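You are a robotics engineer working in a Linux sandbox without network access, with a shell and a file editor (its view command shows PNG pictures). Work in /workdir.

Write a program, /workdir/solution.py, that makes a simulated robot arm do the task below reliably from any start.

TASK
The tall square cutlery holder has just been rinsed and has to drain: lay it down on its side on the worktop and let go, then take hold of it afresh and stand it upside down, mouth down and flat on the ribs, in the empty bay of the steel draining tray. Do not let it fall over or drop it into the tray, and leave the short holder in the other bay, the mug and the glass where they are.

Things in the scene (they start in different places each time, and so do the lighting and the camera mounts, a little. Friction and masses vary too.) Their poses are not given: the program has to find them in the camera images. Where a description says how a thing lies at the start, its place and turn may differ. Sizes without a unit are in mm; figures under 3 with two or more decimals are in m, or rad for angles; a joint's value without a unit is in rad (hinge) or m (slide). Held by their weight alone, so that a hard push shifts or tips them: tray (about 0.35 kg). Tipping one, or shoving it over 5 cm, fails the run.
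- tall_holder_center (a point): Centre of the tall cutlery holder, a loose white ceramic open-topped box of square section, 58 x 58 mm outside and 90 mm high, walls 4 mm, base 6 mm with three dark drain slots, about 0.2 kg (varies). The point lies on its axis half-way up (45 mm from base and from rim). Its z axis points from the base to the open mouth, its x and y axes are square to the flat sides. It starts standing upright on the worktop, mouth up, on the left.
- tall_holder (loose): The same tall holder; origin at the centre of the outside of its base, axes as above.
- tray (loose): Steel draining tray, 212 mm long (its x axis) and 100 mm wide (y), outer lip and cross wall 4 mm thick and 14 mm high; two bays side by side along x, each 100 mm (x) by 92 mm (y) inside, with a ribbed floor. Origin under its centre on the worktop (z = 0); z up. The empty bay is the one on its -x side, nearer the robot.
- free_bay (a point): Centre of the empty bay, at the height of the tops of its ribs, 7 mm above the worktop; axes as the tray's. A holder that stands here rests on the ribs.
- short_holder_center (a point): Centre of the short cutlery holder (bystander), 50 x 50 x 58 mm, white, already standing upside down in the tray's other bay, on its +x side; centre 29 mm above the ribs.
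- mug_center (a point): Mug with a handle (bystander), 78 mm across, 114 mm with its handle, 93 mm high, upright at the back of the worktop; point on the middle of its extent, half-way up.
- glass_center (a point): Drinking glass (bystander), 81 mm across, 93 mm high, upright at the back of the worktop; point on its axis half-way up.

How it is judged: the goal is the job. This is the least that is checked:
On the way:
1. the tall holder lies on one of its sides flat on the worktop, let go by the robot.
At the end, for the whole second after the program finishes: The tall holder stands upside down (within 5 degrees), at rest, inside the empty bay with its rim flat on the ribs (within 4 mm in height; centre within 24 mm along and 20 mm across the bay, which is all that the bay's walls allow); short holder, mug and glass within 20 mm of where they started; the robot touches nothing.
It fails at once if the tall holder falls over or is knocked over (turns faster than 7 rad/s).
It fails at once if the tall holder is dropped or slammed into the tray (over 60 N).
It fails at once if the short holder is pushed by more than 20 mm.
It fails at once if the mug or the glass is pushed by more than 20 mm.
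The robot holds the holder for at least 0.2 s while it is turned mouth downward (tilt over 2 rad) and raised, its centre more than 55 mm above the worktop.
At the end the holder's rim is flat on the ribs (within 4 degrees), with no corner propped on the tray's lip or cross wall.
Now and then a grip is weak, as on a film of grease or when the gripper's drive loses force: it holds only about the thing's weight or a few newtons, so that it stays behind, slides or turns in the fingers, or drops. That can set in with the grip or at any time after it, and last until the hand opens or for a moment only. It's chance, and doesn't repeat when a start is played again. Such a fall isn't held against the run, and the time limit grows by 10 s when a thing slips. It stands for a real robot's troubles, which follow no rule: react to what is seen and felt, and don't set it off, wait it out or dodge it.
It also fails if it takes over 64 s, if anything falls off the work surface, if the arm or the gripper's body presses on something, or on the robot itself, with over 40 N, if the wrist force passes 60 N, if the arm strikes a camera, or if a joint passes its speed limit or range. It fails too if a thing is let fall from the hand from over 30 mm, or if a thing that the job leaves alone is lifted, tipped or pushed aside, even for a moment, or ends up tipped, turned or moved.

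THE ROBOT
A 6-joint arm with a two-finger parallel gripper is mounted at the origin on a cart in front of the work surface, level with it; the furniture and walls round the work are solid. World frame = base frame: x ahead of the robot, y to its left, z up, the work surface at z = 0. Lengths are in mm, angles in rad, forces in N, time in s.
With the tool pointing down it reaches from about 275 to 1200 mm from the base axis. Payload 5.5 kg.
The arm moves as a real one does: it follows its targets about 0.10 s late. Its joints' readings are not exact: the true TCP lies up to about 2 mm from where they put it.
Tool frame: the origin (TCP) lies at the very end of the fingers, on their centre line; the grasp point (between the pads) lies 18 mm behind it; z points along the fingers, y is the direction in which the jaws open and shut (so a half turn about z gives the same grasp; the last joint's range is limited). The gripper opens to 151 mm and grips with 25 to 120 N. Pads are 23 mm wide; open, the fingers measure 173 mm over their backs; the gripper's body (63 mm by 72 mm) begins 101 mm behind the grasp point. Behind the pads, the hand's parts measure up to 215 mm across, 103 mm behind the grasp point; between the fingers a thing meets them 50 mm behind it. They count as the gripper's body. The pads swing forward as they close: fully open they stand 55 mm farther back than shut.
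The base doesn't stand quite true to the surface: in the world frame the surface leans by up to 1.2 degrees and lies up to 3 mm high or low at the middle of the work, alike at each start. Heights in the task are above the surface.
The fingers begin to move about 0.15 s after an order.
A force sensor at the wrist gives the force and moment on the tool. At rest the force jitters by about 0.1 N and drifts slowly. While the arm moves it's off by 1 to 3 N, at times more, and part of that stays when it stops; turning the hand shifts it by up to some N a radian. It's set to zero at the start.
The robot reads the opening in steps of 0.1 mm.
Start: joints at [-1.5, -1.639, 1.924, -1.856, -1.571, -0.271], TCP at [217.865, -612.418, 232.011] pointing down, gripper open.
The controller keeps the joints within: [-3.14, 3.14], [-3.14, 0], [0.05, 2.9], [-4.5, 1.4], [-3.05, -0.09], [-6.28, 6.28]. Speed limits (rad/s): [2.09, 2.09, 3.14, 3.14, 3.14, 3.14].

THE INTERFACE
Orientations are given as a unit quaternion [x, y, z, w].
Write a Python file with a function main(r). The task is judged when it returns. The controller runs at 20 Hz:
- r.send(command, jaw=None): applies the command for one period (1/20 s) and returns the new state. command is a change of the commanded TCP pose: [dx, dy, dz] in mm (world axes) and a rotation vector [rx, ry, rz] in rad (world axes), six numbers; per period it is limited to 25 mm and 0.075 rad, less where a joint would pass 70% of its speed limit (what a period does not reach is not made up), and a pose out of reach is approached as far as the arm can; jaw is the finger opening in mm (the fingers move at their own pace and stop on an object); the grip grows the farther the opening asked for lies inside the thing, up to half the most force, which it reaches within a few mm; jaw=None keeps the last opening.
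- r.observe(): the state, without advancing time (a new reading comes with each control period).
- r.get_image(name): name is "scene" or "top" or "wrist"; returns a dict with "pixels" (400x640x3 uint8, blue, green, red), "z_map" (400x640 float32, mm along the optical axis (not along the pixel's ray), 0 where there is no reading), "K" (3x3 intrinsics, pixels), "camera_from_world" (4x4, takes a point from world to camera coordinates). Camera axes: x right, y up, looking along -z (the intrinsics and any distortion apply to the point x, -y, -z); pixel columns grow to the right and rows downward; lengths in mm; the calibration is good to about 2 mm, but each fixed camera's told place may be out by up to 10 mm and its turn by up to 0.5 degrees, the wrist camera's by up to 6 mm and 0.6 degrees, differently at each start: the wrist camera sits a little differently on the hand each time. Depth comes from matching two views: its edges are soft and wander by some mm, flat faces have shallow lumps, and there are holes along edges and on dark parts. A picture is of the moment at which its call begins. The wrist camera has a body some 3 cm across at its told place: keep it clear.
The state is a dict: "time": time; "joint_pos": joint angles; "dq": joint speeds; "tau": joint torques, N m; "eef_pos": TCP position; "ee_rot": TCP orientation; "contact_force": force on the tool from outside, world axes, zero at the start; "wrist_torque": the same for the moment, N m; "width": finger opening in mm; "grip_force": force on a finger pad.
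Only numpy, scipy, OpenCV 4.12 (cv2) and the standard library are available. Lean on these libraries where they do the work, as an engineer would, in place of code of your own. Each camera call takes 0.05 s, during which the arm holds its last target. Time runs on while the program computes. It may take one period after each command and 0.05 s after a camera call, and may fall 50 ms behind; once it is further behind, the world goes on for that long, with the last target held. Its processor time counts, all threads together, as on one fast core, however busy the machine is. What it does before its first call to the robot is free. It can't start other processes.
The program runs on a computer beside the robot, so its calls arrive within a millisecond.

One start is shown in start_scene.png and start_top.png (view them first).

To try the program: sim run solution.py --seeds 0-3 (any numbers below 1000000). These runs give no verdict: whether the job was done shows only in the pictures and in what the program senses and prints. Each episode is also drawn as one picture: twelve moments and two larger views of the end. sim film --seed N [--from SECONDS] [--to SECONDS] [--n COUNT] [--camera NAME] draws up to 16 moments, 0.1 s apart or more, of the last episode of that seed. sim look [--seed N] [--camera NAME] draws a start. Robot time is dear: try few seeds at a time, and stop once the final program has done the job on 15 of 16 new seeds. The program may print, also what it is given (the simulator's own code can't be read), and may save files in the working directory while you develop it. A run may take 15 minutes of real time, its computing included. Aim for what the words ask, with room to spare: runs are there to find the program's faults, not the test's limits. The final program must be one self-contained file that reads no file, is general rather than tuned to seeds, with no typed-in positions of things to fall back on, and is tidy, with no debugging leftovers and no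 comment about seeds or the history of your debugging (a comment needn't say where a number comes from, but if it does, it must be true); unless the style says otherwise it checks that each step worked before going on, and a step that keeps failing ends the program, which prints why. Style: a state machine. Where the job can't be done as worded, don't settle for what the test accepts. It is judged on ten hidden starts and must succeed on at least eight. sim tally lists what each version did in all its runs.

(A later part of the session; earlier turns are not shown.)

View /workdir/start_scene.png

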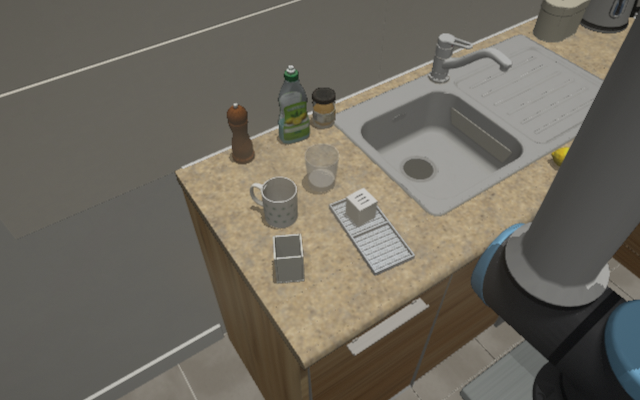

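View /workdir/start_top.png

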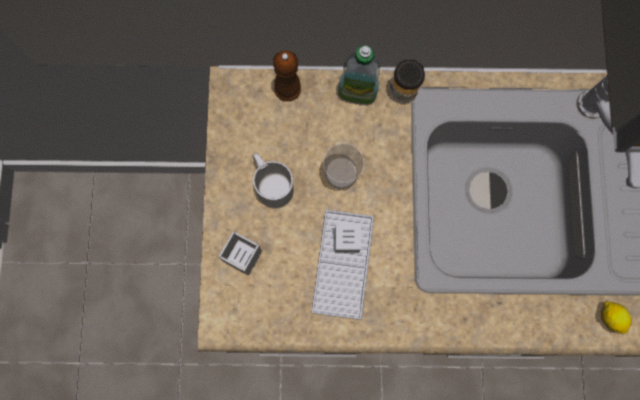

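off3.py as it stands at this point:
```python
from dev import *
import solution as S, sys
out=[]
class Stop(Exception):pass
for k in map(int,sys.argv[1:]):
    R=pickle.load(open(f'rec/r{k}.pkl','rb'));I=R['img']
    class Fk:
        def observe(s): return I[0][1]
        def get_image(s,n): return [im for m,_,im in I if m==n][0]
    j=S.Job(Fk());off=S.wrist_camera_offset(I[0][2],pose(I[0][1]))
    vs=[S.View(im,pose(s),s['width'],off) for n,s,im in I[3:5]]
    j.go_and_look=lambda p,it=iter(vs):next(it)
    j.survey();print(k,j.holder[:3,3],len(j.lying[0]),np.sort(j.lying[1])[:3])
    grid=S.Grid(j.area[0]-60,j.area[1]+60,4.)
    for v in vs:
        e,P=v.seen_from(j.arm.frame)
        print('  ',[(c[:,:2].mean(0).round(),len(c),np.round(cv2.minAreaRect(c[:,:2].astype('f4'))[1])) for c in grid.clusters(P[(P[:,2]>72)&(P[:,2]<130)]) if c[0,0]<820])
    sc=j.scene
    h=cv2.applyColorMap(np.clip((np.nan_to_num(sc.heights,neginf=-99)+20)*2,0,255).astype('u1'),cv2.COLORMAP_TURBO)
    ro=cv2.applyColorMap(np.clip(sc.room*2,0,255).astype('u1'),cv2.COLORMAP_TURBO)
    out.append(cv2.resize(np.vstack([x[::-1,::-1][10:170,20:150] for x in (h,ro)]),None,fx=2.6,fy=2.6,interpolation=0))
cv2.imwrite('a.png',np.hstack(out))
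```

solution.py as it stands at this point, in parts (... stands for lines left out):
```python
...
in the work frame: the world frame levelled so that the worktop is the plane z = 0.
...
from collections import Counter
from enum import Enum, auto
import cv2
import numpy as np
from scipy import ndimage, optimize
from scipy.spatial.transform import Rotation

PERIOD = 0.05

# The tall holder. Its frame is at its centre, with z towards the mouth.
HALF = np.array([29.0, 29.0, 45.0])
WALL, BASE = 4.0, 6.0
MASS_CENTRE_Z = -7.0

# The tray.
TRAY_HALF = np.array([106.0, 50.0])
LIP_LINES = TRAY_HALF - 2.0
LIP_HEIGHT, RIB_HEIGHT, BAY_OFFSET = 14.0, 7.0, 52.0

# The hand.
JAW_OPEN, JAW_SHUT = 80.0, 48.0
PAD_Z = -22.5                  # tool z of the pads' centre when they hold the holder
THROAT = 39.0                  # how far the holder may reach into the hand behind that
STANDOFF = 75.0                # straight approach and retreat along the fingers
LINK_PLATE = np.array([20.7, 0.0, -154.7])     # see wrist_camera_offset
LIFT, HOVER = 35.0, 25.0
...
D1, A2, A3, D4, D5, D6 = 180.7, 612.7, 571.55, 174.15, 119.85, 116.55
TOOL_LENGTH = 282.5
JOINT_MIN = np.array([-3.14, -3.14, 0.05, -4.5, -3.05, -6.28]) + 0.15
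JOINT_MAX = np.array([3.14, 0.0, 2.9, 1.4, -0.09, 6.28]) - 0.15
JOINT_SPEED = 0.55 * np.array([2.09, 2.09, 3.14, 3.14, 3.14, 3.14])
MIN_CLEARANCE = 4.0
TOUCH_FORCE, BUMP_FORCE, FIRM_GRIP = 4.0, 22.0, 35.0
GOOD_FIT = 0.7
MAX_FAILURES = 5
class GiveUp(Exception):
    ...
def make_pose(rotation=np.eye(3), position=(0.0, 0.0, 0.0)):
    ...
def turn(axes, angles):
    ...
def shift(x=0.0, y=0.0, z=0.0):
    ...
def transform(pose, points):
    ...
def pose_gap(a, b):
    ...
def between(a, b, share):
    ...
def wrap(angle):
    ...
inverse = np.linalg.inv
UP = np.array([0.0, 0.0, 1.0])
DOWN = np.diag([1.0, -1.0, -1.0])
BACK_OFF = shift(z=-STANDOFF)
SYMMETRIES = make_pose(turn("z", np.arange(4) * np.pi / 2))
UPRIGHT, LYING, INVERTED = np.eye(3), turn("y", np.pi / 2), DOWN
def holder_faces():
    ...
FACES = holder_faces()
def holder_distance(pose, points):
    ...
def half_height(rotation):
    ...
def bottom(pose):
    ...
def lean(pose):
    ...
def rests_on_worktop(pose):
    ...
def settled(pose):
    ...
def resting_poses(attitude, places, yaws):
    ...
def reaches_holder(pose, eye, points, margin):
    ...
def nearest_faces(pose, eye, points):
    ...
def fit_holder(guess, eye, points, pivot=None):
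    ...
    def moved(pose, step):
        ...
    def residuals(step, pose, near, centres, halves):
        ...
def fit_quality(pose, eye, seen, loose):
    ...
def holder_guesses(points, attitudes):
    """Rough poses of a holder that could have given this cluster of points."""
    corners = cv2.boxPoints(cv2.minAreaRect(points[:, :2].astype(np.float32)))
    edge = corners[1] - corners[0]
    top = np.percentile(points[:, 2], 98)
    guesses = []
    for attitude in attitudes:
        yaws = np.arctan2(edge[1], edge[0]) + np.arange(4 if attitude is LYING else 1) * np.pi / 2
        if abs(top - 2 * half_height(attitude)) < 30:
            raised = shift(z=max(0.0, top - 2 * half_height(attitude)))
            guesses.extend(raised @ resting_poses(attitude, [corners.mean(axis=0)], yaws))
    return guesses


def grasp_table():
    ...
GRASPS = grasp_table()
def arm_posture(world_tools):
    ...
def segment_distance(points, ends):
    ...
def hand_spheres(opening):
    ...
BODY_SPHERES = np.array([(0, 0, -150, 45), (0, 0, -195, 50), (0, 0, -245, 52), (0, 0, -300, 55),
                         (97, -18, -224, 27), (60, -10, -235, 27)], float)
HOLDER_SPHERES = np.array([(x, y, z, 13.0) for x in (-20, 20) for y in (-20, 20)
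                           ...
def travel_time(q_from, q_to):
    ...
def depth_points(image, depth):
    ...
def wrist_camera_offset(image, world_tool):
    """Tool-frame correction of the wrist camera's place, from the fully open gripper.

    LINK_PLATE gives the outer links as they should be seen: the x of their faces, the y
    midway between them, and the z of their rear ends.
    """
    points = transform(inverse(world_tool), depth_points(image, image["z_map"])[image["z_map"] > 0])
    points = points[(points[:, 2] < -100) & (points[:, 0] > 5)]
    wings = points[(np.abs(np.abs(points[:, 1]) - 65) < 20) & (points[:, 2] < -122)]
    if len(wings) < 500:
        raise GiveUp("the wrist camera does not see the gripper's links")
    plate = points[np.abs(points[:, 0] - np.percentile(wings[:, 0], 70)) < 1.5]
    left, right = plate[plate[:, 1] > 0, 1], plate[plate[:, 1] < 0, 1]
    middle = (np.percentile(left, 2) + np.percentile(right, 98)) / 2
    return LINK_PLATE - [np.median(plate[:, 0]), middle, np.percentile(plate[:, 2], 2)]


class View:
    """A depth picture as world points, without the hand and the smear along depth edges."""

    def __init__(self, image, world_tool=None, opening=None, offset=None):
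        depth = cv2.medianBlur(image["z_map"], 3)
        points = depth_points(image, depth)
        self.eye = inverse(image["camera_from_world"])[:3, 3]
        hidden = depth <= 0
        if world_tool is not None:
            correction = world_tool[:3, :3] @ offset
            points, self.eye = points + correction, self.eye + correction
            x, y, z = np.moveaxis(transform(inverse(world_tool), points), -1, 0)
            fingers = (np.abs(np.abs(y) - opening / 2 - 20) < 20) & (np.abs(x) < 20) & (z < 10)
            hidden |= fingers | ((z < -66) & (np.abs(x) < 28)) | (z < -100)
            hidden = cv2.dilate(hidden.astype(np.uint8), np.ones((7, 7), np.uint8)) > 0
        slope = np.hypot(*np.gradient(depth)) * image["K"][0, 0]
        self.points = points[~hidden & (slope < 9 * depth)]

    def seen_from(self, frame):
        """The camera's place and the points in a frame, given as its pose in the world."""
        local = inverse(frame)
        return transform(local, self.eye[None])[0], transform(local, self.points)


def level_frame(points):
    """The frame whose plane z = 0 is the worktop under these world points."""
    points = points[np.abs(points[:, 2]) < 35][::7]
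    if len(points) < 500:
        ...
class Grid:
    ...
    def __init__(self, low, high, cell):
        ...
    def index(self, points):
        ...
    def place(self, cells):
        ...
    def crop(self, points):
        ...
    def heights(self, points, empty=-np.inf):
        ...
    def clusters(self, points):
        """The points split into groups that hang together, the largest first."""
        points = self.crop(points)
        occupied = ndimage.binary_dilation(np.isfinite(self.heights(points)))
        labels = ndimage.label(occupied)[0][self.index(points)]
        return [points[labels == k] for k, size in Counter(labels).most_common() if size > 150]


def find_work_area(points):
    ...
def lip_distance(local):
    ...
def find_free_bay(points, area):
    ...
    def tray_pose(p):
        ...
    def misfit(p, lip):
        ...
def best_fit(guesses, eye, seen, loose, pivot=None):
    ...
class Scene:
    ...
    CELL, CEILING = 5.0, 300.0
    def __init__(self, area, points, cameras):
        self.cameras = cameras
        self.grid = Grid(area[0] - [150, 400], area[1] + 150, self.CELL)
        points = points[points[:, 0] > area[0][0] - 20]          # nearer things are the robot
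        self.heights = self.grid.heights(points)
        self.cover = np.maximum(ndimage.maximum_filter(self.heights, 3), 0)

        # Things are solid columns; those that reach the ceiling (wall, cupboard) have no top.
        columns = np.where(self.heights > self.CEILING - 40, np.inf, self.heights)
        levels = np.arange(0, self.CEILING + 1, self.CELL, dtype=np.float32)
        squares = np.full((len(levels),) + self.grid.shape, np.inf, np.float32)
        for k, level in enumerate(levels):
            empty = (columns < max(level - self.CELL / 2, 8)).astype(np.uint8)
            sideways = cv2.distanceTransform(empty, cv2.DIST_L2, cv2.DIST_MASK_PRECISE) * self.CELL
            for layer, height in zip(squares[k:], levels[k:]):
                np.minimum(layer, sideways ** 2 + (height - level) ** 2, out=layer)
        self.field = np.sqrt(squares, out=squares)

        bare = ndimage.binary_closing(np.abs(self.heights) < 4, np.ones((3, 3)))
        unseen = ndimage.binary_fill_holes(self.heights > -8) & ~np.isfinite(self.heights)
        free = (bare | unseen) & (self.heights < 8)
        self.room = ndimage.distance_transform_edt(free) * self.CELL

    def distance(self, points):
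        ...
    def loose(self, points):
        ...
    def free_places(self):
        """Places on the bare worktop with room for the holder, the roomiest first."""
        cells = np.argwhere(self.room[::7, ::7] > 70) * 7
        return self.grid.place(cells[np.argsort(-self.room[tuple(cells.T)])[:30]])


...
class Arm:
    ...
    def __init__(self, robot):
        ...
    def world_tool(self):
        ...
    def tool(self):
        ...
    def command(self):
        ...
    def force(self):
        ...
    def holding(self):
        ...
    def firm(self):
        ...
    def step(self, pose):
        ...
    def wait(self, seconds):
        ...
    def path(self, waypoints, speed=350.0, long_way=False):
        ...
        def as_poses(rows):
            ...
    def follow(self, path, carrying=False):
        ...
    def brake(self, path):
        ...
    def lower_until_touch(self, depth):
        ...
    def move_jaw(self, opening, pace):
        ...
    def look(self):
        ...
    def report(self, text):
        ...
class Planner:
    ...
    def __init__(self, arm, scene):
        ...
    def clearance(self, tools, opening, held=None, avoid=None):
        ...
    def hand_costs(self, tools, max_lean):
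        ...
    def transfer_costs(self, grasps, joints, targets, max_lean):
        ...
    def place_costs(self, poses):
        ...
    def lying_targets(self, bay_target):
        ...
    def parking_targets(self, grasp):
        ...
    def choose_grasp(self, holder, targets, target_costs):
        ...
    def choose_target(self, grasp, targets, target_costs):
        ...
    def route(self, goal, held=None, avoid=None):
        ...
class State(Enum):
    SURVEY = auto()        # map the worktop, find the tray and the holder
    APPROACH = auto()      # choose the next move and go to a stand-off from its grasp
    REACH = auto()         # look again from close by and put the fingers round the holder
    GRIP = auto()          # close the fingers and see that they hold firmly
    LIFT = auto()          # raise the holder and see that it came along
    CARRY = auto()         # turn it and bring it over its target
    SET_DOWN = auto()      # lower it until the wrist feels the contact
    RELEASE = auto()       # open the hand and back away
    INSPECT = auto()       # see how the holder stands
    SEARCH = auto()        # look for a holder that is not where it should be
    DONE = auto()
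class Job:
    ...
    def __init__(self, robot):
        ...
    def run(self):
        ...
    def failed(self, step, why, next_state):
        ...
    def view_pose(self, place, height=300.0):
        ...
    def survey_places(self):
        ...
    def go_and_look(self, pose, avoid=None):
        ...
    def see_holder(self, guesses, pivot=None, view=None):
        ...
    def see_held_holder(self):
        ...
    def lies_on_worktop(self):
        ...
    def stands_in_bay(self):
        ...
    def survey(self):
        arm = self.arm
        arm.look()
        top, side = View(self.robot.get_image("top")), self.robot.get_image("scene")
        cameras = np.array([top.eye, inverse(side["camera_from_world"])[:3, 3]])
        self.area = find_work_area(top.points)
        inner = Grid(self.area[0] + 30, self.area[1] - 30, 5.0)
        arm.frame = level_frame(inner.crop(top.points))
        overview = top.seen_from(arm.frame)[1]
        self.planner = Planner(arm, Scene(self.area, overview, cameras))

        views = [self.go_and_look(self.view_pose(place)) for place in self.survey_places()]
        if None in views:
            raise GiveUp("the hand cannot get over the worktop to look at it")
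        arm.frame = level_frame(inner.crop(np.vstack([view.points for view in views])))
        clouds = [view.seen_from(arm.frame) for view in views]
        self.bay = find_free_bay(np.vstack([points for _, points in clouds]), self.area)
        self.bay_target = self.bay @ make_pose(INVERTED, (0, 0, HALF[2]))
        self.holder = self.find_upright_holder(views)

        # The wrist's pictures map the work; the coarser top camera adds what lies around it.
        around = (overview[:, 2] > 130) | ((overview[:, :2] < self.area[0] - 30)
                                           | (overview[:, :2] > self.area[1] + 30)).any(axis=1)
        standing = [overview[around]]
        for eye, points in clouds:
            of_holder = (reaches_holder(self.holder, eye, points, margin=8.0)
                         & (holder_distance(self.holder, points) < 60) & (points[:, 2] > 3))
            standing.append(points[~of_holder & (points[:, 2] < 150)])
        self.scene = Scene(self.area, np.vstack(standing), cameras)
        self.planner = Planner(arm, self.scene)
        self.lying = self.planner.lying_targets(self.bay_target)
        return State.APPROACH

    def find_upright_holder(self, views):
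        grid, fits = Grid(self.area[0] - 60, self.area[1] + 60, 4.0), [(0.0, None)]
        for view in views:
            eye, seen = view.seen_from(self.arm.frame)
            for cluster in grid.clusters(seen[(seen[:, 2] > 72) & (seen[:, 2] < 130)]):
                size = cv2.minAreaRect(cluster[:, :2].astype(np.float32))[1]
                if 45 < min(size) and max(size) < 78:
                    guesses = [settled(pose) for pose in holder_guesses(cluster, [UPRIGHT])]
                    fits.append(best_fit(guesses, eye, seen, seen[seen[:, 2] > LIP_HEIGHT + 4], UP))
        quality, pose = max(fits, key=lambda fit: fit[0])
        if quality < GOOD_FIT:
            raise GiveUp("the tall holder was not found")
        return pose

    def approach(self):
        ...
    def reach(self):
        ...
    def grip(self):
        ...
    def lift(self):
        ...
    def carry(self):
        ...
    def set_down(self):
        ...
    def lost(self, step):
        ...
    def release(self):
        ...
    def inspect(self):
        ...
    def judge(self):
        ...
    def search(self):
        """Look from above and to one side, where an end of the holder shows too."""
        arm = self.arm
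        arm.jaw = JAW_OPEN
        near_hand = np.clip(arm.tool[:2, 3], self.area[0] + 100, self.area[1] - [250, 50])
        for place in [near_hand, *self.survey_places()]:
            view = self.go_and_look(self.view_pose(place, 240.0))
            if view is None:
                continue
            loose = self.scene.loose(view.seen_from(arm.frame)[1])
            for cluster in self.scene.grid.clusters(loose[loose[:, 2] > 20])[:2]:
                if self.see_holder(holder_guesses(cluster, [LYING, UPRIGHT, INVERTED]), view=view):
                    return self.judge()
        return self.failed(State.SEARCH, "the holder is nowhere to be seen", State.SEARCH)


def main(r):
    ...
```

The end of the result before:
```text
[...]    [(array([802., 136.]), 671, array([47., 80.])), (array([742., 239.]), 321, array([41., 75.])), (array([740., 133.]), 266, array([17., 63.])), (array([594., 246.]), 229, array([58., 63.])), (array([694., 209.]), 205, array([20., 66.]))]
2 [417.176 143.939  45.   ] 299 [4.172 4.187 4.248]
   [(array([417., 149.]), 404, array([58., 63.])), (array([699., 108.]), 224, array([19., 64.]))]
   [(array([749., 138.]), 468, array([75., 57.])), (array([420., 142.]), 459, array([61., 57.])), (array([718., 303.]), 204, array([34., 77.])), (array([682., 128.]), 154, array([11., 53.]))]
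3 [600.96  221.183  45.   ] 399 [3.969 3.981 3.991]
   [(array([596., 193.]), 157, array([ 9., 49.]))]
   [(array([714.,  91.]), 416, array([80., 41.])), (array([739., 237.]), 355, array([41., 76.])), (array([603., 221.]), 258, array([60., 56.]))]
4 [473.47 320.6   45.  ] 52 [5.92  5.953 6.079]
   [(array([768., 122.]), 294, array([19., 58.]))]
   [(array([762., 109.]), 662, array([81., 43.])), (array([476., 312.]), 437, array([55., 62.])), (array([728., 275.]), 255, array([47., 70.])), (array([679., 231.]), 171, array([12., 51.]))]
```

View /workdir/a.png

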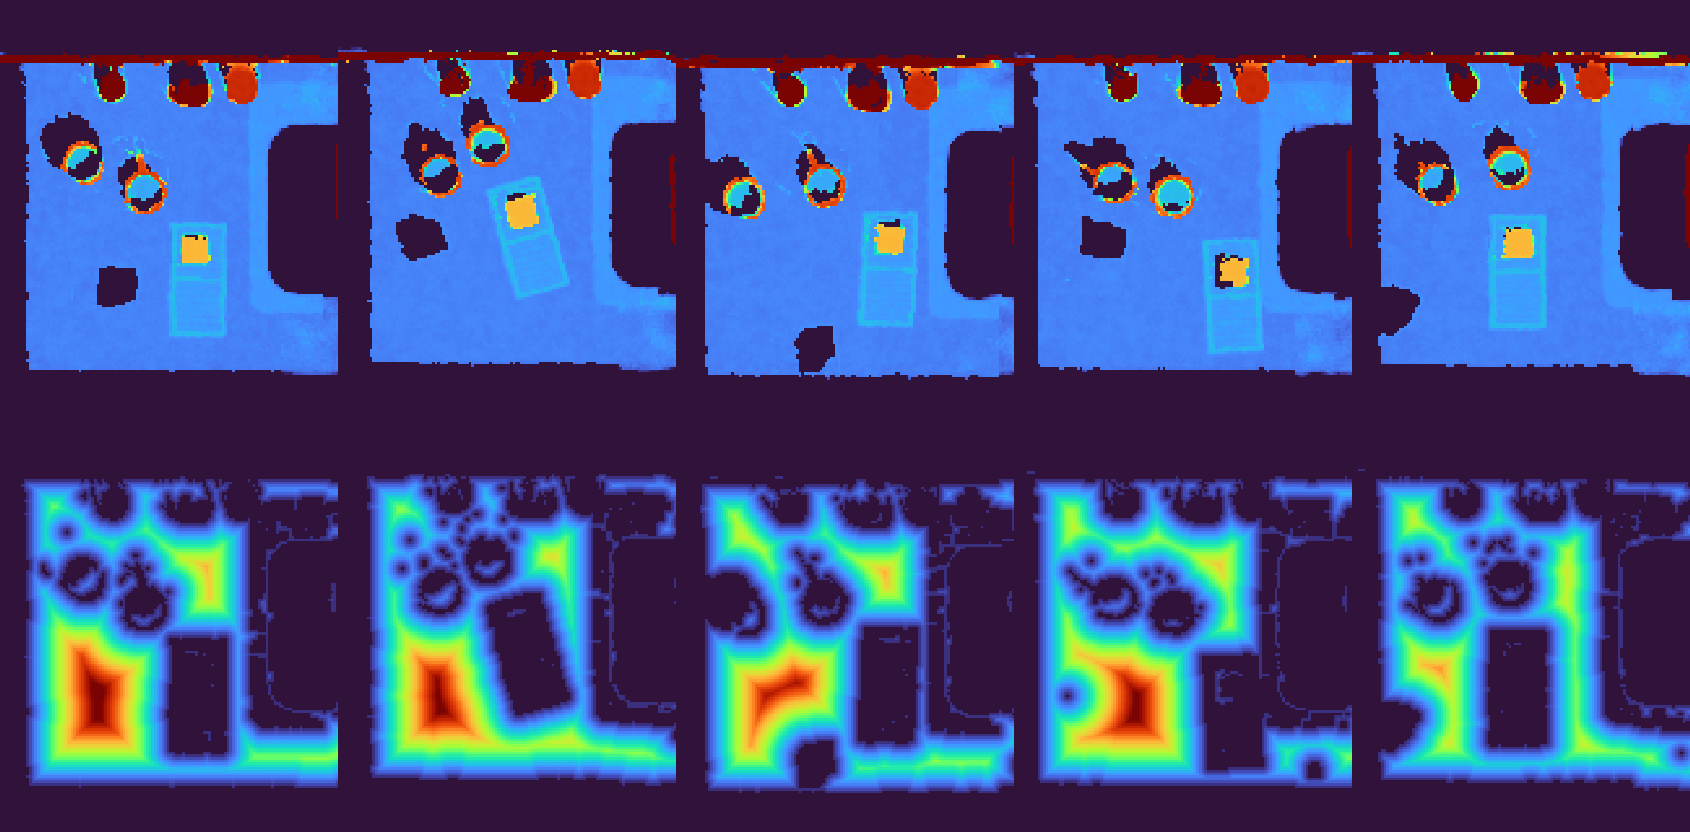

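```bash
cd /workdir; python3 - <<'E'
s=open('solution.py').read()
def rep(a,b):
    global s
    assert s.count(a)==1,a
    s=s.replace(a,b)
rep('''        self.points = points[~hidden & (slope < 9 * depth)]
''','''        sharp = slope < 9 * depth
        self.points, self.smear = points[~hidden & sharp], points[~hidden & ~sharp]
''')
rep('''"""A depth picture as world points, without the hand and the smear along depth edges."""''','''"""A depth picture as world points, without the hand. The smear at edges is kept apart."""''')
rep('''        return transform(local, self.eye[None])[0], transform(local, self.points)
''','''        return transform(local, self.eye[None])[0], transform(local, self.points)

    def with_rims(self, frame):
        """The points plus the smear at rim height, where thin walls show as little else."""
        points, smear = (transform(inverse(frame), p) for p in (self.points, self.smear))
        return np.vstack([points, smear[smear[:, 2] > RIM_LEVEL]])
''')
rep("MASS_CENTRE_Z = -7.0\n","MASS_CENTRE_Z = -7.0\nRIM_LEVEL = 72.0               # above the short holder, below the rim of the tall one\n")
rep('''        for eye, points in clouds:
''','''        for view, (eye, _) in zip(views, clouds):
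            points = view.with_rims(arm.frame)
''')
rep('''            for cluster in grid.clusters(seen[(seen[:, 2] > 72) & (seen[:, 2] < 130)]):''','''            points = view.with_rims(self.arm.frame)
            for cluster in grid.clusters(points[(points[:, 2] > RIM_LEVEL) & (points[:, 2] < 130)]):''')
rep("if 45 < min(size) and max(size) < 78:","if 35 < min(size) and max(size) < 80:")
rep("if size > 150]","if size > 100]")
rep('''    corners = cv2.boxPoints(cv2.minAreaRect(points[:, :2].astype(np.float32)))
    edge = corners[1] - corners[0]
    top = np.percentile(points[:, 2], 98)
''','''    top = np.percentile(points[:, 2], 98)
    corners = cv2.boxPoints(cv2.minAreaRect(points[points[:, 2] > top - 20, :2].astype(np.float32)))
    edge = corners[1] - corners[0]
''')
rep('''            loose = self.scene.loose(view.seen_from(arm.frame)[1])
            for cluster in self.scene.grid.clusters(loose[loose[:, 2] > 20])[:2]:''','''            loose = self.scene.loose(view.with_rims(arm.frame))
            for cluster in self.scene.grid.clusters(loose[np.abs(loose[:, 2] - 75) < 55])[:3]:''')
a=s.index("        bare = ndimage");b=s.index("        self.room =")
s=s[:a]+'''        # Free worktop: within the outline of the bare surface, and seen neither higher nor lower.
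        bare = np.argwhere(ndimage.binary_opening(np.abs(self.heights) < 4))
        outline = cv2.fillConvexPoly(np.zeros(self.grid.shape, np.uint8),
                                     cv2.convexHull(bare[:, ::-1].astype(np.int32)), 1)
        uneven = np.isfinite(self.heights) & (np.abs(self.heights) > 4)
        free = (outline > 0) & ~ndimage.binary_opening(uneven, np.ones((2, 2))) & (self.heights < 20)
'''+s[b:]
rep("self.room[::7, ::7] > 70) * 7","self.room[::6, ::6] > 65) * 6")
open('solution.py','w').write(s)
E
sed -i 's/e,P=v.seen_from(j.arm.frame)/P=v.with_rims(j.arm.frame)/' off3.py; python3 off3.py 0 1 2 3 4
```

View /workdir/a.png

```text
0 [525.153 178.66   45.   ] 548 [3.817 3.827 3.83 ]
   [(array([683., 108.]), 187, array([15., 61.])), (array([528., 151.]), 170, array([12., 61.])), (array([524., 206.]), 127, array([43., 11.]))]
   [(array([734., 138.]), 642, array([77., 77.])), (array([779., 274.]), 339, array([39., 76.])), (array([516., 188.]), 230, array([61., 55.]))]
1 [593.43  246.636  45.   ] 591 [4.431 4.578 4.599]
   [(array([801., 158.]), 376, array([38., 65.])), (array([752., 112.]), 233, array([28., 65.])), (array([593., 223.]), 201, array([53., 41.]))]
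   [(array([802., 136.]), 715, array([47., 83.])), (array([723., 227.]), 554, array([78., 75.])), (array([741., 132.]), 291, array([22., 65.])), (array([594., 246.]), 232, array([60., 63.]))]
2 [417.176 143.939  45.   ] 545 [3.847 3.853 3.857]
   [(array([417., 150.]), 419, array([63., 69.])), (array([698., 117.]), 284, array([40., 81.])), (array([760., 143.]), 111, array([44., 14.]))]
   [(array([420., 142.]), 509, array([66., 59.])), (array([749., 139.]), 497, array([79., 60.])), (array([719., 303.]), 210, array([38., 79.])), (array([682., 128.]), 163, array([11., 53.]))]
3 [600.96  221.183  45.   ] 576 [3.757 3.763 3.792]
   [(array([596., 194.]), 163, array([16., 49.])), (array([666.,  76.]), 123, array([16., 60.])), (array([681., 139.]), 119, array([35., 17.]))]
   [(array([714.,  91.]), 430, array([82., 46.])), (array([738., 238.]), 368, array([41., 76.])), (array([603., 223.]), 292, array([62., 59.])), (array([688., 197.]), 130, array([18., 63.]))]
4 [473.47 320.6   45.  ] 359 [4.792 4.798 4.804]
   [(array([769., 122.]), 309, array([26., 58.]))]
   [(array([762., 109.]), 701, array([84., 48.])), (array([475., 311.]), 468, array([55., 66.])), (array([727., 275.]), 265, array([49., 71.])), (array([679., 231.]), 183, array([15., 51.])), (array([702., 124.]), 155, array([62., 19.]))]
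```

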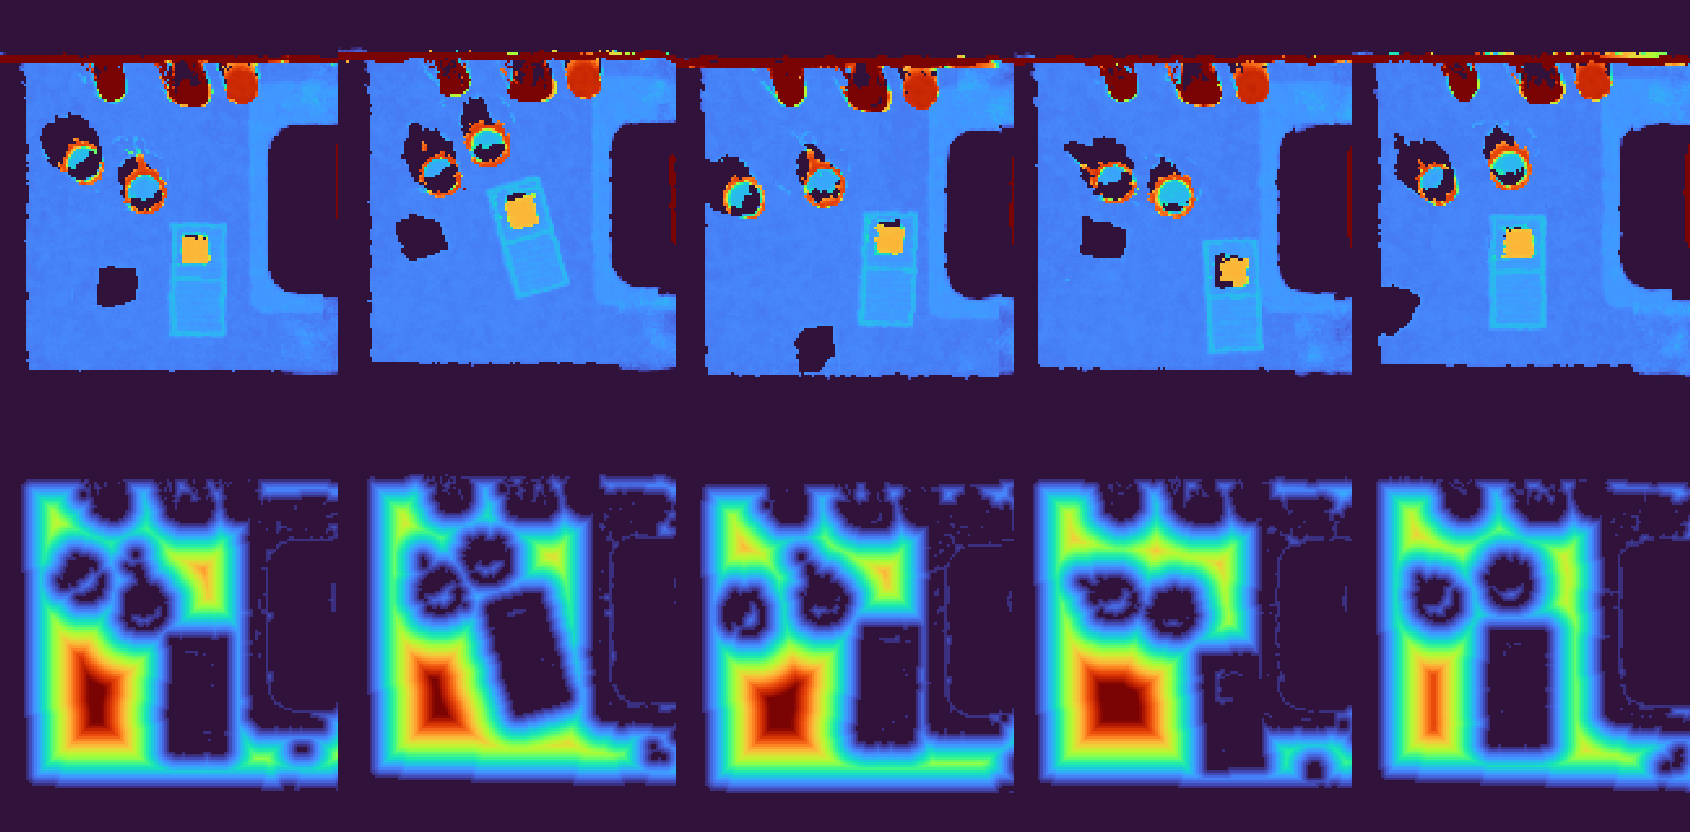

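```bash
cd /workdir; python3 - <<'E'
s=open('solution.py').read()
def rep(a,b):
    global s
    assert s.count(a)==1,a
    s=s.replace(a,b)
rep('''            hidden |= fingers | ((z < -66) & (np.abs(x) < 28)) | (z < -100)
            hidden = cv2.dilate(hidden.astype(np.uint8), np.ones((7, 7), np.uint8)) > 0
''','''            hand = (fingers | ((z < -66) & (np.abs(x) < 28)) | (z < -100)) & ~hidden
            hidden |= cv2.dilate(hand.astype(np.uint8), np.ones((9, 9), np.uint8)) > 0
''')
a=s.index("        grid, fits = Grid(");b=s.index("        quality, pose = max(fits")
s=s[:a]+'''        """The rim among the tall things to which the holder's model fits best."""
        points = np.vstack([view.with_rims(self.arm.frame) for view in views])
        rims = points[(points[:, 2] > RIM_LEVEL) & (points[:, 2] < 130)]
        fits = [(0.0, None)]
        for rim in Grid(self.area[0] - 60, self.area[1] + 60, 4.0).clusters(rims):
            size = cv2.minAreaRect(rim[:, :2].astype(np.float32))[1]
            if 35 < min(size) and max(size) < 80:
                guesses = [settled(pose) for pose in holder_guesses(rim, [UPRIGHT])]
                for eye, seen in (view.seen_from(self.arm.frame) for view in views):
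                    fits.append(best_fit(guesses, eye, seen, seen[seen[:, 2] > LIP_HEIGHT + 4], UP))
'''+s[b:]
open('solution.py','w').write(s)
E
sed -i 's/^out=\[\]/out=[]\n_b=S.best_fit\ndef bf(*a):\n    q,p=_b(*a)\n    if p is not None: print("     fit",round(q,2),p[:3,3])\n    return q,p\nS.best_fit=bf/' off3.py; python3 off3.py 0 1 2 3 4
```

View /workdir/a.png

```text
     fit 0.88 [525.271 180.192  45.   ]
     fit 0.89 [524.876 178.831  45.   ]
0 [524.876 178.831  45.   ] 532 [3.827 3.852 3.884]
   [(array([525., 178.]), 658, array([68., 61.])), (array([689., 126.]), 535, array([64., 84.]))]
   [(array([713., 137.]), 1117, array([83., 97.])), (array([779., 270.]), 617, array([56., 82.])), (array([523., 181.]), 601, array([62., 64.])), (array([729., 234.]), 292, array([23., 70.]))]
     fit 0.86 [593.421 247.104  45.   ]
     fit 0.91 [593.306 246.867  45.   ]
1 [593.306 246.867  45.   ] 572 [4.431 4.578 4.6  ]
   [(array([784., 139.]), 926, array([94., 77.])), (array([591., 225.]), 370, array([58., 49.])), (array([686., 209.]), 150, array([32., 26.]))]
   [(array([783., 135.]), 1357, array([84., 90.])), (array([724., 231.]), 1153, array([79., 97.])), (array([593., 247.]), 712, array([63., 63.]))]
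     fit 0.9 [418.017 144.677  45.   ]
     fit 0.92 [417.131 144.164  45.   ]
2 [417.131 144.164  45.   ] 538 [3.946 3.952 3.955]
   [(array([418., 145.]), 720, array([63., 72.])), (array([719., 125.]), 643, array([ 76., 103.]))]
   [(array([728., 135.]), 1157, array([80., 97.])), (array([417., 144.]), 794, array([65., 61.])), (array([712., 305.]), 492, array([54., 84.])), (array([670., 261.]), 206, array([21., 67.]))]
     fit 0.88 [601.03  221.589  45.   ]
     fit 0.91 [601.238 221.175  45.   ]
3 [601.238 221.175  45.   ] 582 [3.736 3.753 3.792]
   [(array([595., 199.]), 343, array([41., 62.])), (array([671.,  75.]), 242, array([25., 70.])), (array([678., 137.]), 190, array([48., 18.])), (array([725., 100.]), 158, array([20., 41.])), (array([687., 193.]), 114, array([13., 33.]))]
   [(array([722., 222.]), 1081, array([97., 80.])), (array([713.,  95.]), 783, array([84., 61.])), (array([605., 220.]), 560, array([62., 61.])), (array([654., 104.]), 149, array([54., 14.]))]
     fit 0.74 [472.597 319.987  45.   ]
     fit 0.92 [473.524 320.725  45.   ]
4 [473.524 320.725  45.   ] 381 [4.792 4.798 4.804]
   [(array([745., 109.]), 691, array([92., 60.]))]
   [(array([748., 111.]), 1226, array([88., 82.])), (array([712., 259.]), 949, array([95., 79.])), (array([474., 319.]), 762, array([62., 66.]))]
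```

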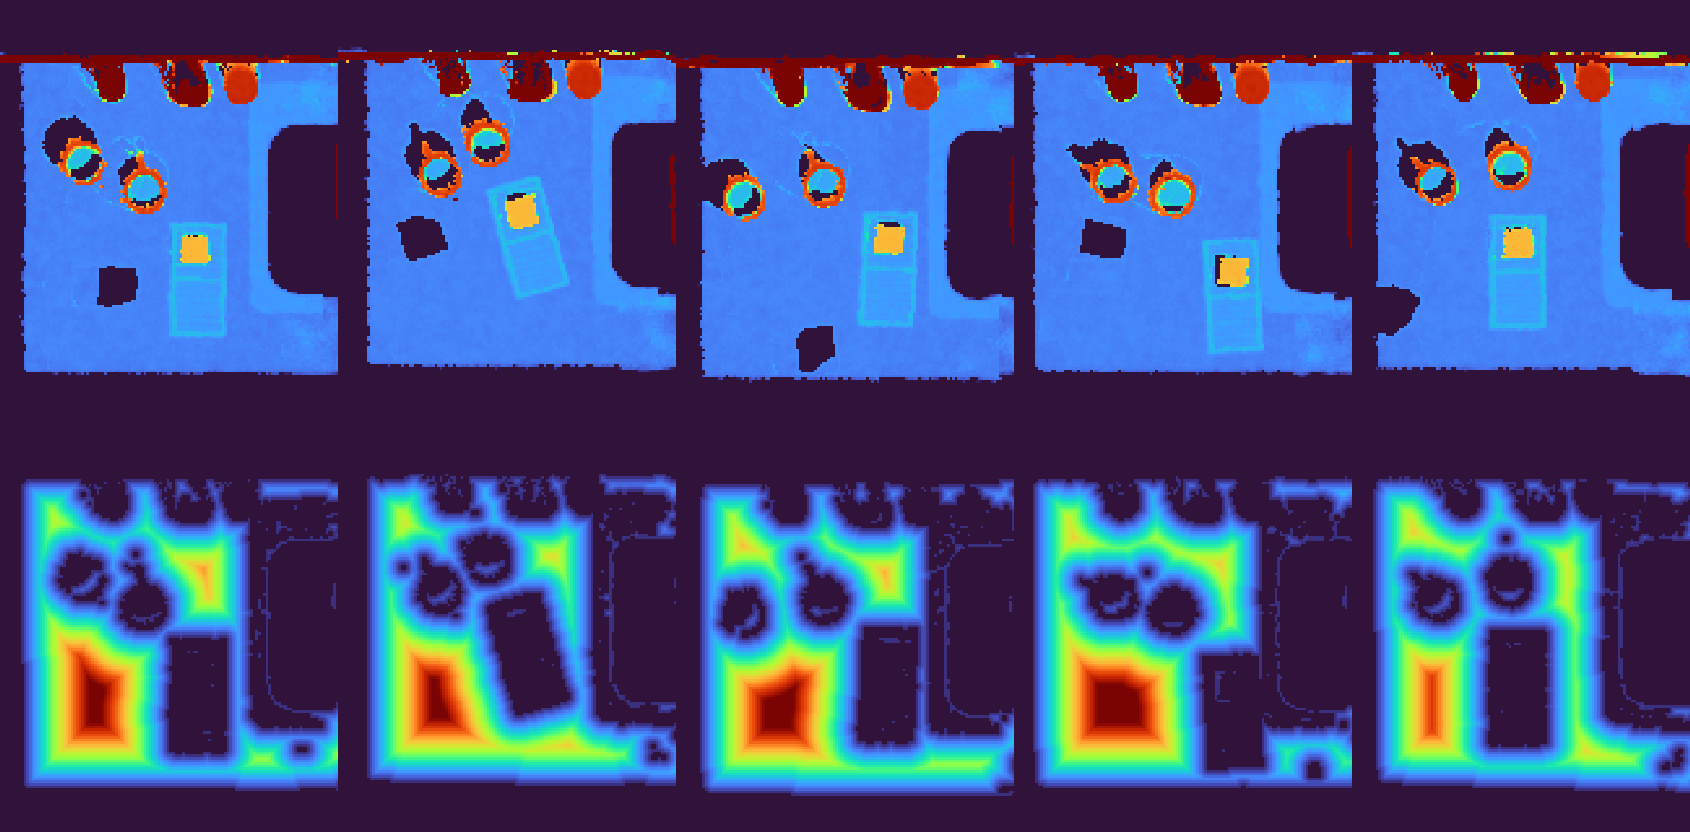

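```bash
cd /workdir; python3 - <<'E'
s=open('solution.py').read()
def rep(a,b):
    global s
    assert s.count(a)==1,a
    s=s.replace(a,b)
a=s.index("        hidden = depth <= 0");b=s.index("    def seen_from")
s=s[:a]+'''        valid = depth > 0
        from_hand = np.full(depth.shape, np.inf)          # in pixels
        if world_tool is not None:
            correction = world_tool[:3, :3] @ offset
            points, self.eye = points + correction, self.eye + correction
            x, y, z = np.moveaxis(transform(inverse(world_tool), points), -1, 0)
            fingers = (np.abs(np.abs(y) - opening / 2 - 20) < 20) & (np.abs(x) < 20) & (z < 10)
            hand = valid & (fingers | ((z < -66) & (np.abs(x) < 28)) | (z < -100))
            from_hand = cv2.distanceTransform((~hand).astype(np.uint8), cv2.DIST_L2, 3)
        sharp = np.hypot(*np.gradient(depth)) * image["K"][0, 0] < 9 * depth
        self.points = points[valid & sharp & (from_hand > 4.5)]
        self.smear = points[valid & ~sharp & (from_hand > 14)]

'''+s[b:]
rep("smear[smear[:, 2] > RIM_LEVEL]","smear[(smear[:, 2] > RIM_LEVEL) & (smear[:, 2] < 100)]")
rep("max(size) < 80","max(size) < 90")
open('solution.py','w').write(s)
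E
python3 off3.py 0 1 2 3 4 | grep -v array; cat solution.py harness.py > trial.py; sim run trial.py --seeds 5-10 > o.txt; grep -v 'fit 0.9' o.txt
```

```text
     fit 0.88 [525.272 180.194  45.   ]
     fit 0.89 [524.877 178.833  45.   ]
     fit 0.36 [763.412 257.473  45.   ]
0 [524.877 178.833  45.   ] 532 [3.827 3.852 3.884]
     fit 0.87 [593.424 247.112  45.   ]
     fit 0.91 [593.307 246.87   45.   ]
1 [593.307 246.87   45.   ] 590 [4.431 4.578 4.6  ]
     fit 0.89 [418.018 144.676  45.   ]
     fit 0.92 [417.132 144.163  45.   ]
     fit 0.59 [692.953 281.573  45.   ]
     fit 0.35 [697.845 295.151  45.   ]
2 [417.132 144.163  45.   ] 538 [3.946 3.952 3.955]
     fit 0.38 [692.821 106.001  45.   ]
     fit 0.36 [700.376 102.285  45.   ]
     fit 0.87 [600.818 221.621  45.   ]
     fit 0.91 [601.237 221.175  45.   ]
3 [601.237 221.175  45.   ] 578 [3.736 3.753 3.792]
     fit 0.49 [743.317 111.259  45.   ]
     fit 0.4 [743.764 114.295  45.   ]
     fit 0.74 [472.702 319.949  45.   ]
     fit 0.92 [473.524 320.725  45.   ]
4 [473.524 320.725  45.   ] 381 [4.792 4.798 4.804]
seed 5: ran (27.29 s, 1.74 s of it while the program computed)
  peaks (forces smoothed over 0.04 s; joint_speed as a share of its limit): {'wrist_N': 13.93, 'joint_speed': 0.54}
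  printed:
      0.0 s  SURVEY
            fit 0.88 [505.8 215.   45. ] lean 0.0 axis [0. 0. 1.]
            fit 0.37 [745.3 249.5  45. ] lean 0.0 axis [0. 0. 1.]
      5.1 s  APPROACH
      6.9 s  REACH
      8.1 s  GRIP
      9.1 s  LIFT
     10.0 s  CARRY
     12.0 s  SET_DOWN
     13.5 s  RELEASE
     15.2 s  INSPECT
     15.2 s  APPROACH
     17.0 s  REACH
     18.2 s  GRIP
     19.3 s  LIFT
     20.2 s  CARRY
     22.6 s  SET_DOWN
     24.2 s  RELEASE
     25.9 s  INSPECT
     25.9 s  done: the holder stands mouth down in the bay
    rec 7
seed 6: ran (27.04 s, 2.09 s of it while the program computed)
  peaks (forces smoothed over 0.04 s; joint_speed as a share of its limit): {'wrist_N': 17.7, 'joint_speed': 0.56}
  printed:
      0.0 s  SURVEY
            fit 0.61 [694.6 261.2  45. ] lean 0.0 axis [0. 0. 1.]
            fit 0.37 [707.5 270.8  45. ] lean 0.0 axis [0. 0. 1.]
      4.8 s  APPROACH
      7.2 s  REACH
      8.4 s  GRIP
      9.4 s  LIFT
     10.3 s  CARRY
     12.1 s  SET_DOWN
     13.7 s  RELEASE
     15.4 s  INSPECT
     15.4 s  APPROACH
     17.3 s  REACH
     18.5 s  GRIP
     19.5 s  LIFT
     20.4 s  CARRY
     22.4 s  SET_DOWN
     23.9 s  RELEASE
     25.6 s  INSPECT
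     25.6 s  done: the holder stands mouth down in the bay
    rec 6
seed 7: ran (29.32 s, 1.88 s of it while the program computed)
  peaks (forces smoothed over 0.04 s; joint_speed as a share of its limit): {'wrist_N': 18.02, 'joint_speed': 0.56}
  printed:
      0.0 s  SURVEY
            fit 0.59 [726.  152.9  45. ] lean 0.0 axis [0. 0. 1.]
            fit 0.39 [742.7 156.2  45. ] lean 0.0 axis [0. 0. 1.]
            fit 0.89 [514.2 233.4  45. ] lean 0.0 axis [0. 0. 1.]
      5.0 s  APPROACH
      7.0 s  REACH
      8.2 s  GRIP
      9.3 s  LIFT
     10.2 s  CARRY
     12.0 s  SET_DOWN
     13.7 s  RELEASE
     15.4 s  INSPECT
     15.4 s  APPROACH
     17.3 s  REACH
     18.5 s  GRIP
     20.2 s  the grip is weak
     20.2 s  GRIP
     21.3 s  LIFT
     22.2 s  CARRY
     24.6 s  SET_DOWN
     26.3 s  RELEASE
     28.0 s  INSPECT
     28.0 s  done: the holder stands mouth down in the bay
    rec 8
seed 8: ran (27.0 s, 2.25 s of it while the program computed)
  peaks (forces smoothed over 0.04 s; joint_speed as a share of its limit): {'wrist_N': 9.67, 'joint_speed': 0.54}
  printed:
      0.0 s  SURVEY
            fit 0.88 [447. 168.  45.] lean 0.0 axis [0. 0. 1.]
            fit 0.45 [700.7 123.7  45. ] lean 0.0 axis [0. 0. 1.]
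            fit 0.39 [715.7 129.   45. ] lean 0.0 axis [0. 0. 1.]
      5.0 s  APPROACH
      7.3 s  REACH
      8.5 s  GRIP
      9.6 s  LIFT
     10.5 s  CARRY
     12.3 s  SET_DOWN
     13.8 s  RELEASE
     15.5 s  INSPECT
     15.5 s  APPROACH
     17.2 s  REACH
     18.4 s  GRIP
     19.5 s  LIFT
     20.4 s  CARRY
     22.4 s  SET_DOWN
     23.9 s  RELEASE
     25.6 s  INSPECT
     25.6 s  done: the holder stands mouth down in the bay
    rec 5
seed 9: ran (26.22 s, 0.97 s of it while the program computed)
  peaks (forces smoothed over 0.04 s; joint_speed as a share of its limit): {'wrist_N': 15.58, 'joint_speed': 0.55}
  printed:
      0.0 s  SURVEY
            fit 0.83 [530.7 264.9  45. ] lean 0.0 axis [0. 0. 1.]
            fit 0.33 [719.9 273.2  45. ] lean 0.0 axis [0. 0. 1.]
      4.0 s  APPROACH
      6.0 s  REACH
      7.2 s  GRIP
      8.2 s  LIFT
      9.1 s  CARRY
     11.1 s  SET_DOWN
     12.6 s  RELEASE
     14.3 s  INSPECT
     14.3 s  APPROACH
     16.1 s  REACH
     17.3 s  GRIP
     18.4 s  LIFT
     19.3 s  CARRY
     21.5 s  SET_DOWN
     23.1 s  RELEASE
     24.8 s  INSPECT
     24.8 s  done: the holder stands mouth down in the bay
    rec 9
seed 10: ran (31.85 s, 1.15 s of it while the program computed)
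  peaks (forces smoothed over 0.04 s; joint_speed as a share of its limit): {'wrist_N': 12.65, 'joint_speed': 0.56}
  printed:
      0.0 s  SURVEY
            fit 0.64 [656.1 241.5  45. ] lean 0.0 axis [0. 0. 1.]
            fit 0.37 [668.3 254.8  45. ] lean 0.0 axis [0. 0. 1.]
      4.0 s  APPROACH
      6.5 s  REACH
      7.7 s  GRIP
      8.7 s  LIFT
      9.6 s  CARRY
     11.4 s  SET_DOWN
     13.2 s  RELEASE
     14.8 s  INSPECT
     14.8 s  APPROACH
     16.8 s  REACH
     18.0 s  GRIP
     19.1 s  LIFT
     19.1 s  the grip has given way
     19.4 s  the holder moved in the hand by 5 mm and 0 degrees
     19.4 s  the holder stayed behind
     19.4 s  RELEASE
     21.1 s  INSPECT
     21.1 s  APPROACH
     21.8 s  REACH
     22.9 s  GRIP
     24.0 s  LIFT
     24.9 s  CARRY
     27.1 s  SET_DOWN
     28.8 s  RELEASE
     30.5 s  INSPECT
     30.5 s  done: the holder stands mouth down in the bay
    rec 10
seed 5 drawn, picture: /workdir/pics/film_17_5.png
seed 6 drawn, picture: /workdir/pics/film_17_6.png
seed 7 drawn, picture: /workdir/pics/film_17_7.png
seed 8 drawn, picture: /workdir/pics/film_17_8.png
seed 9 drawn, picture: /workdir/pics/film_17_9.png
seed 10 drawn, picture: /workdir/pics/film_17_10.png
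6 run
```

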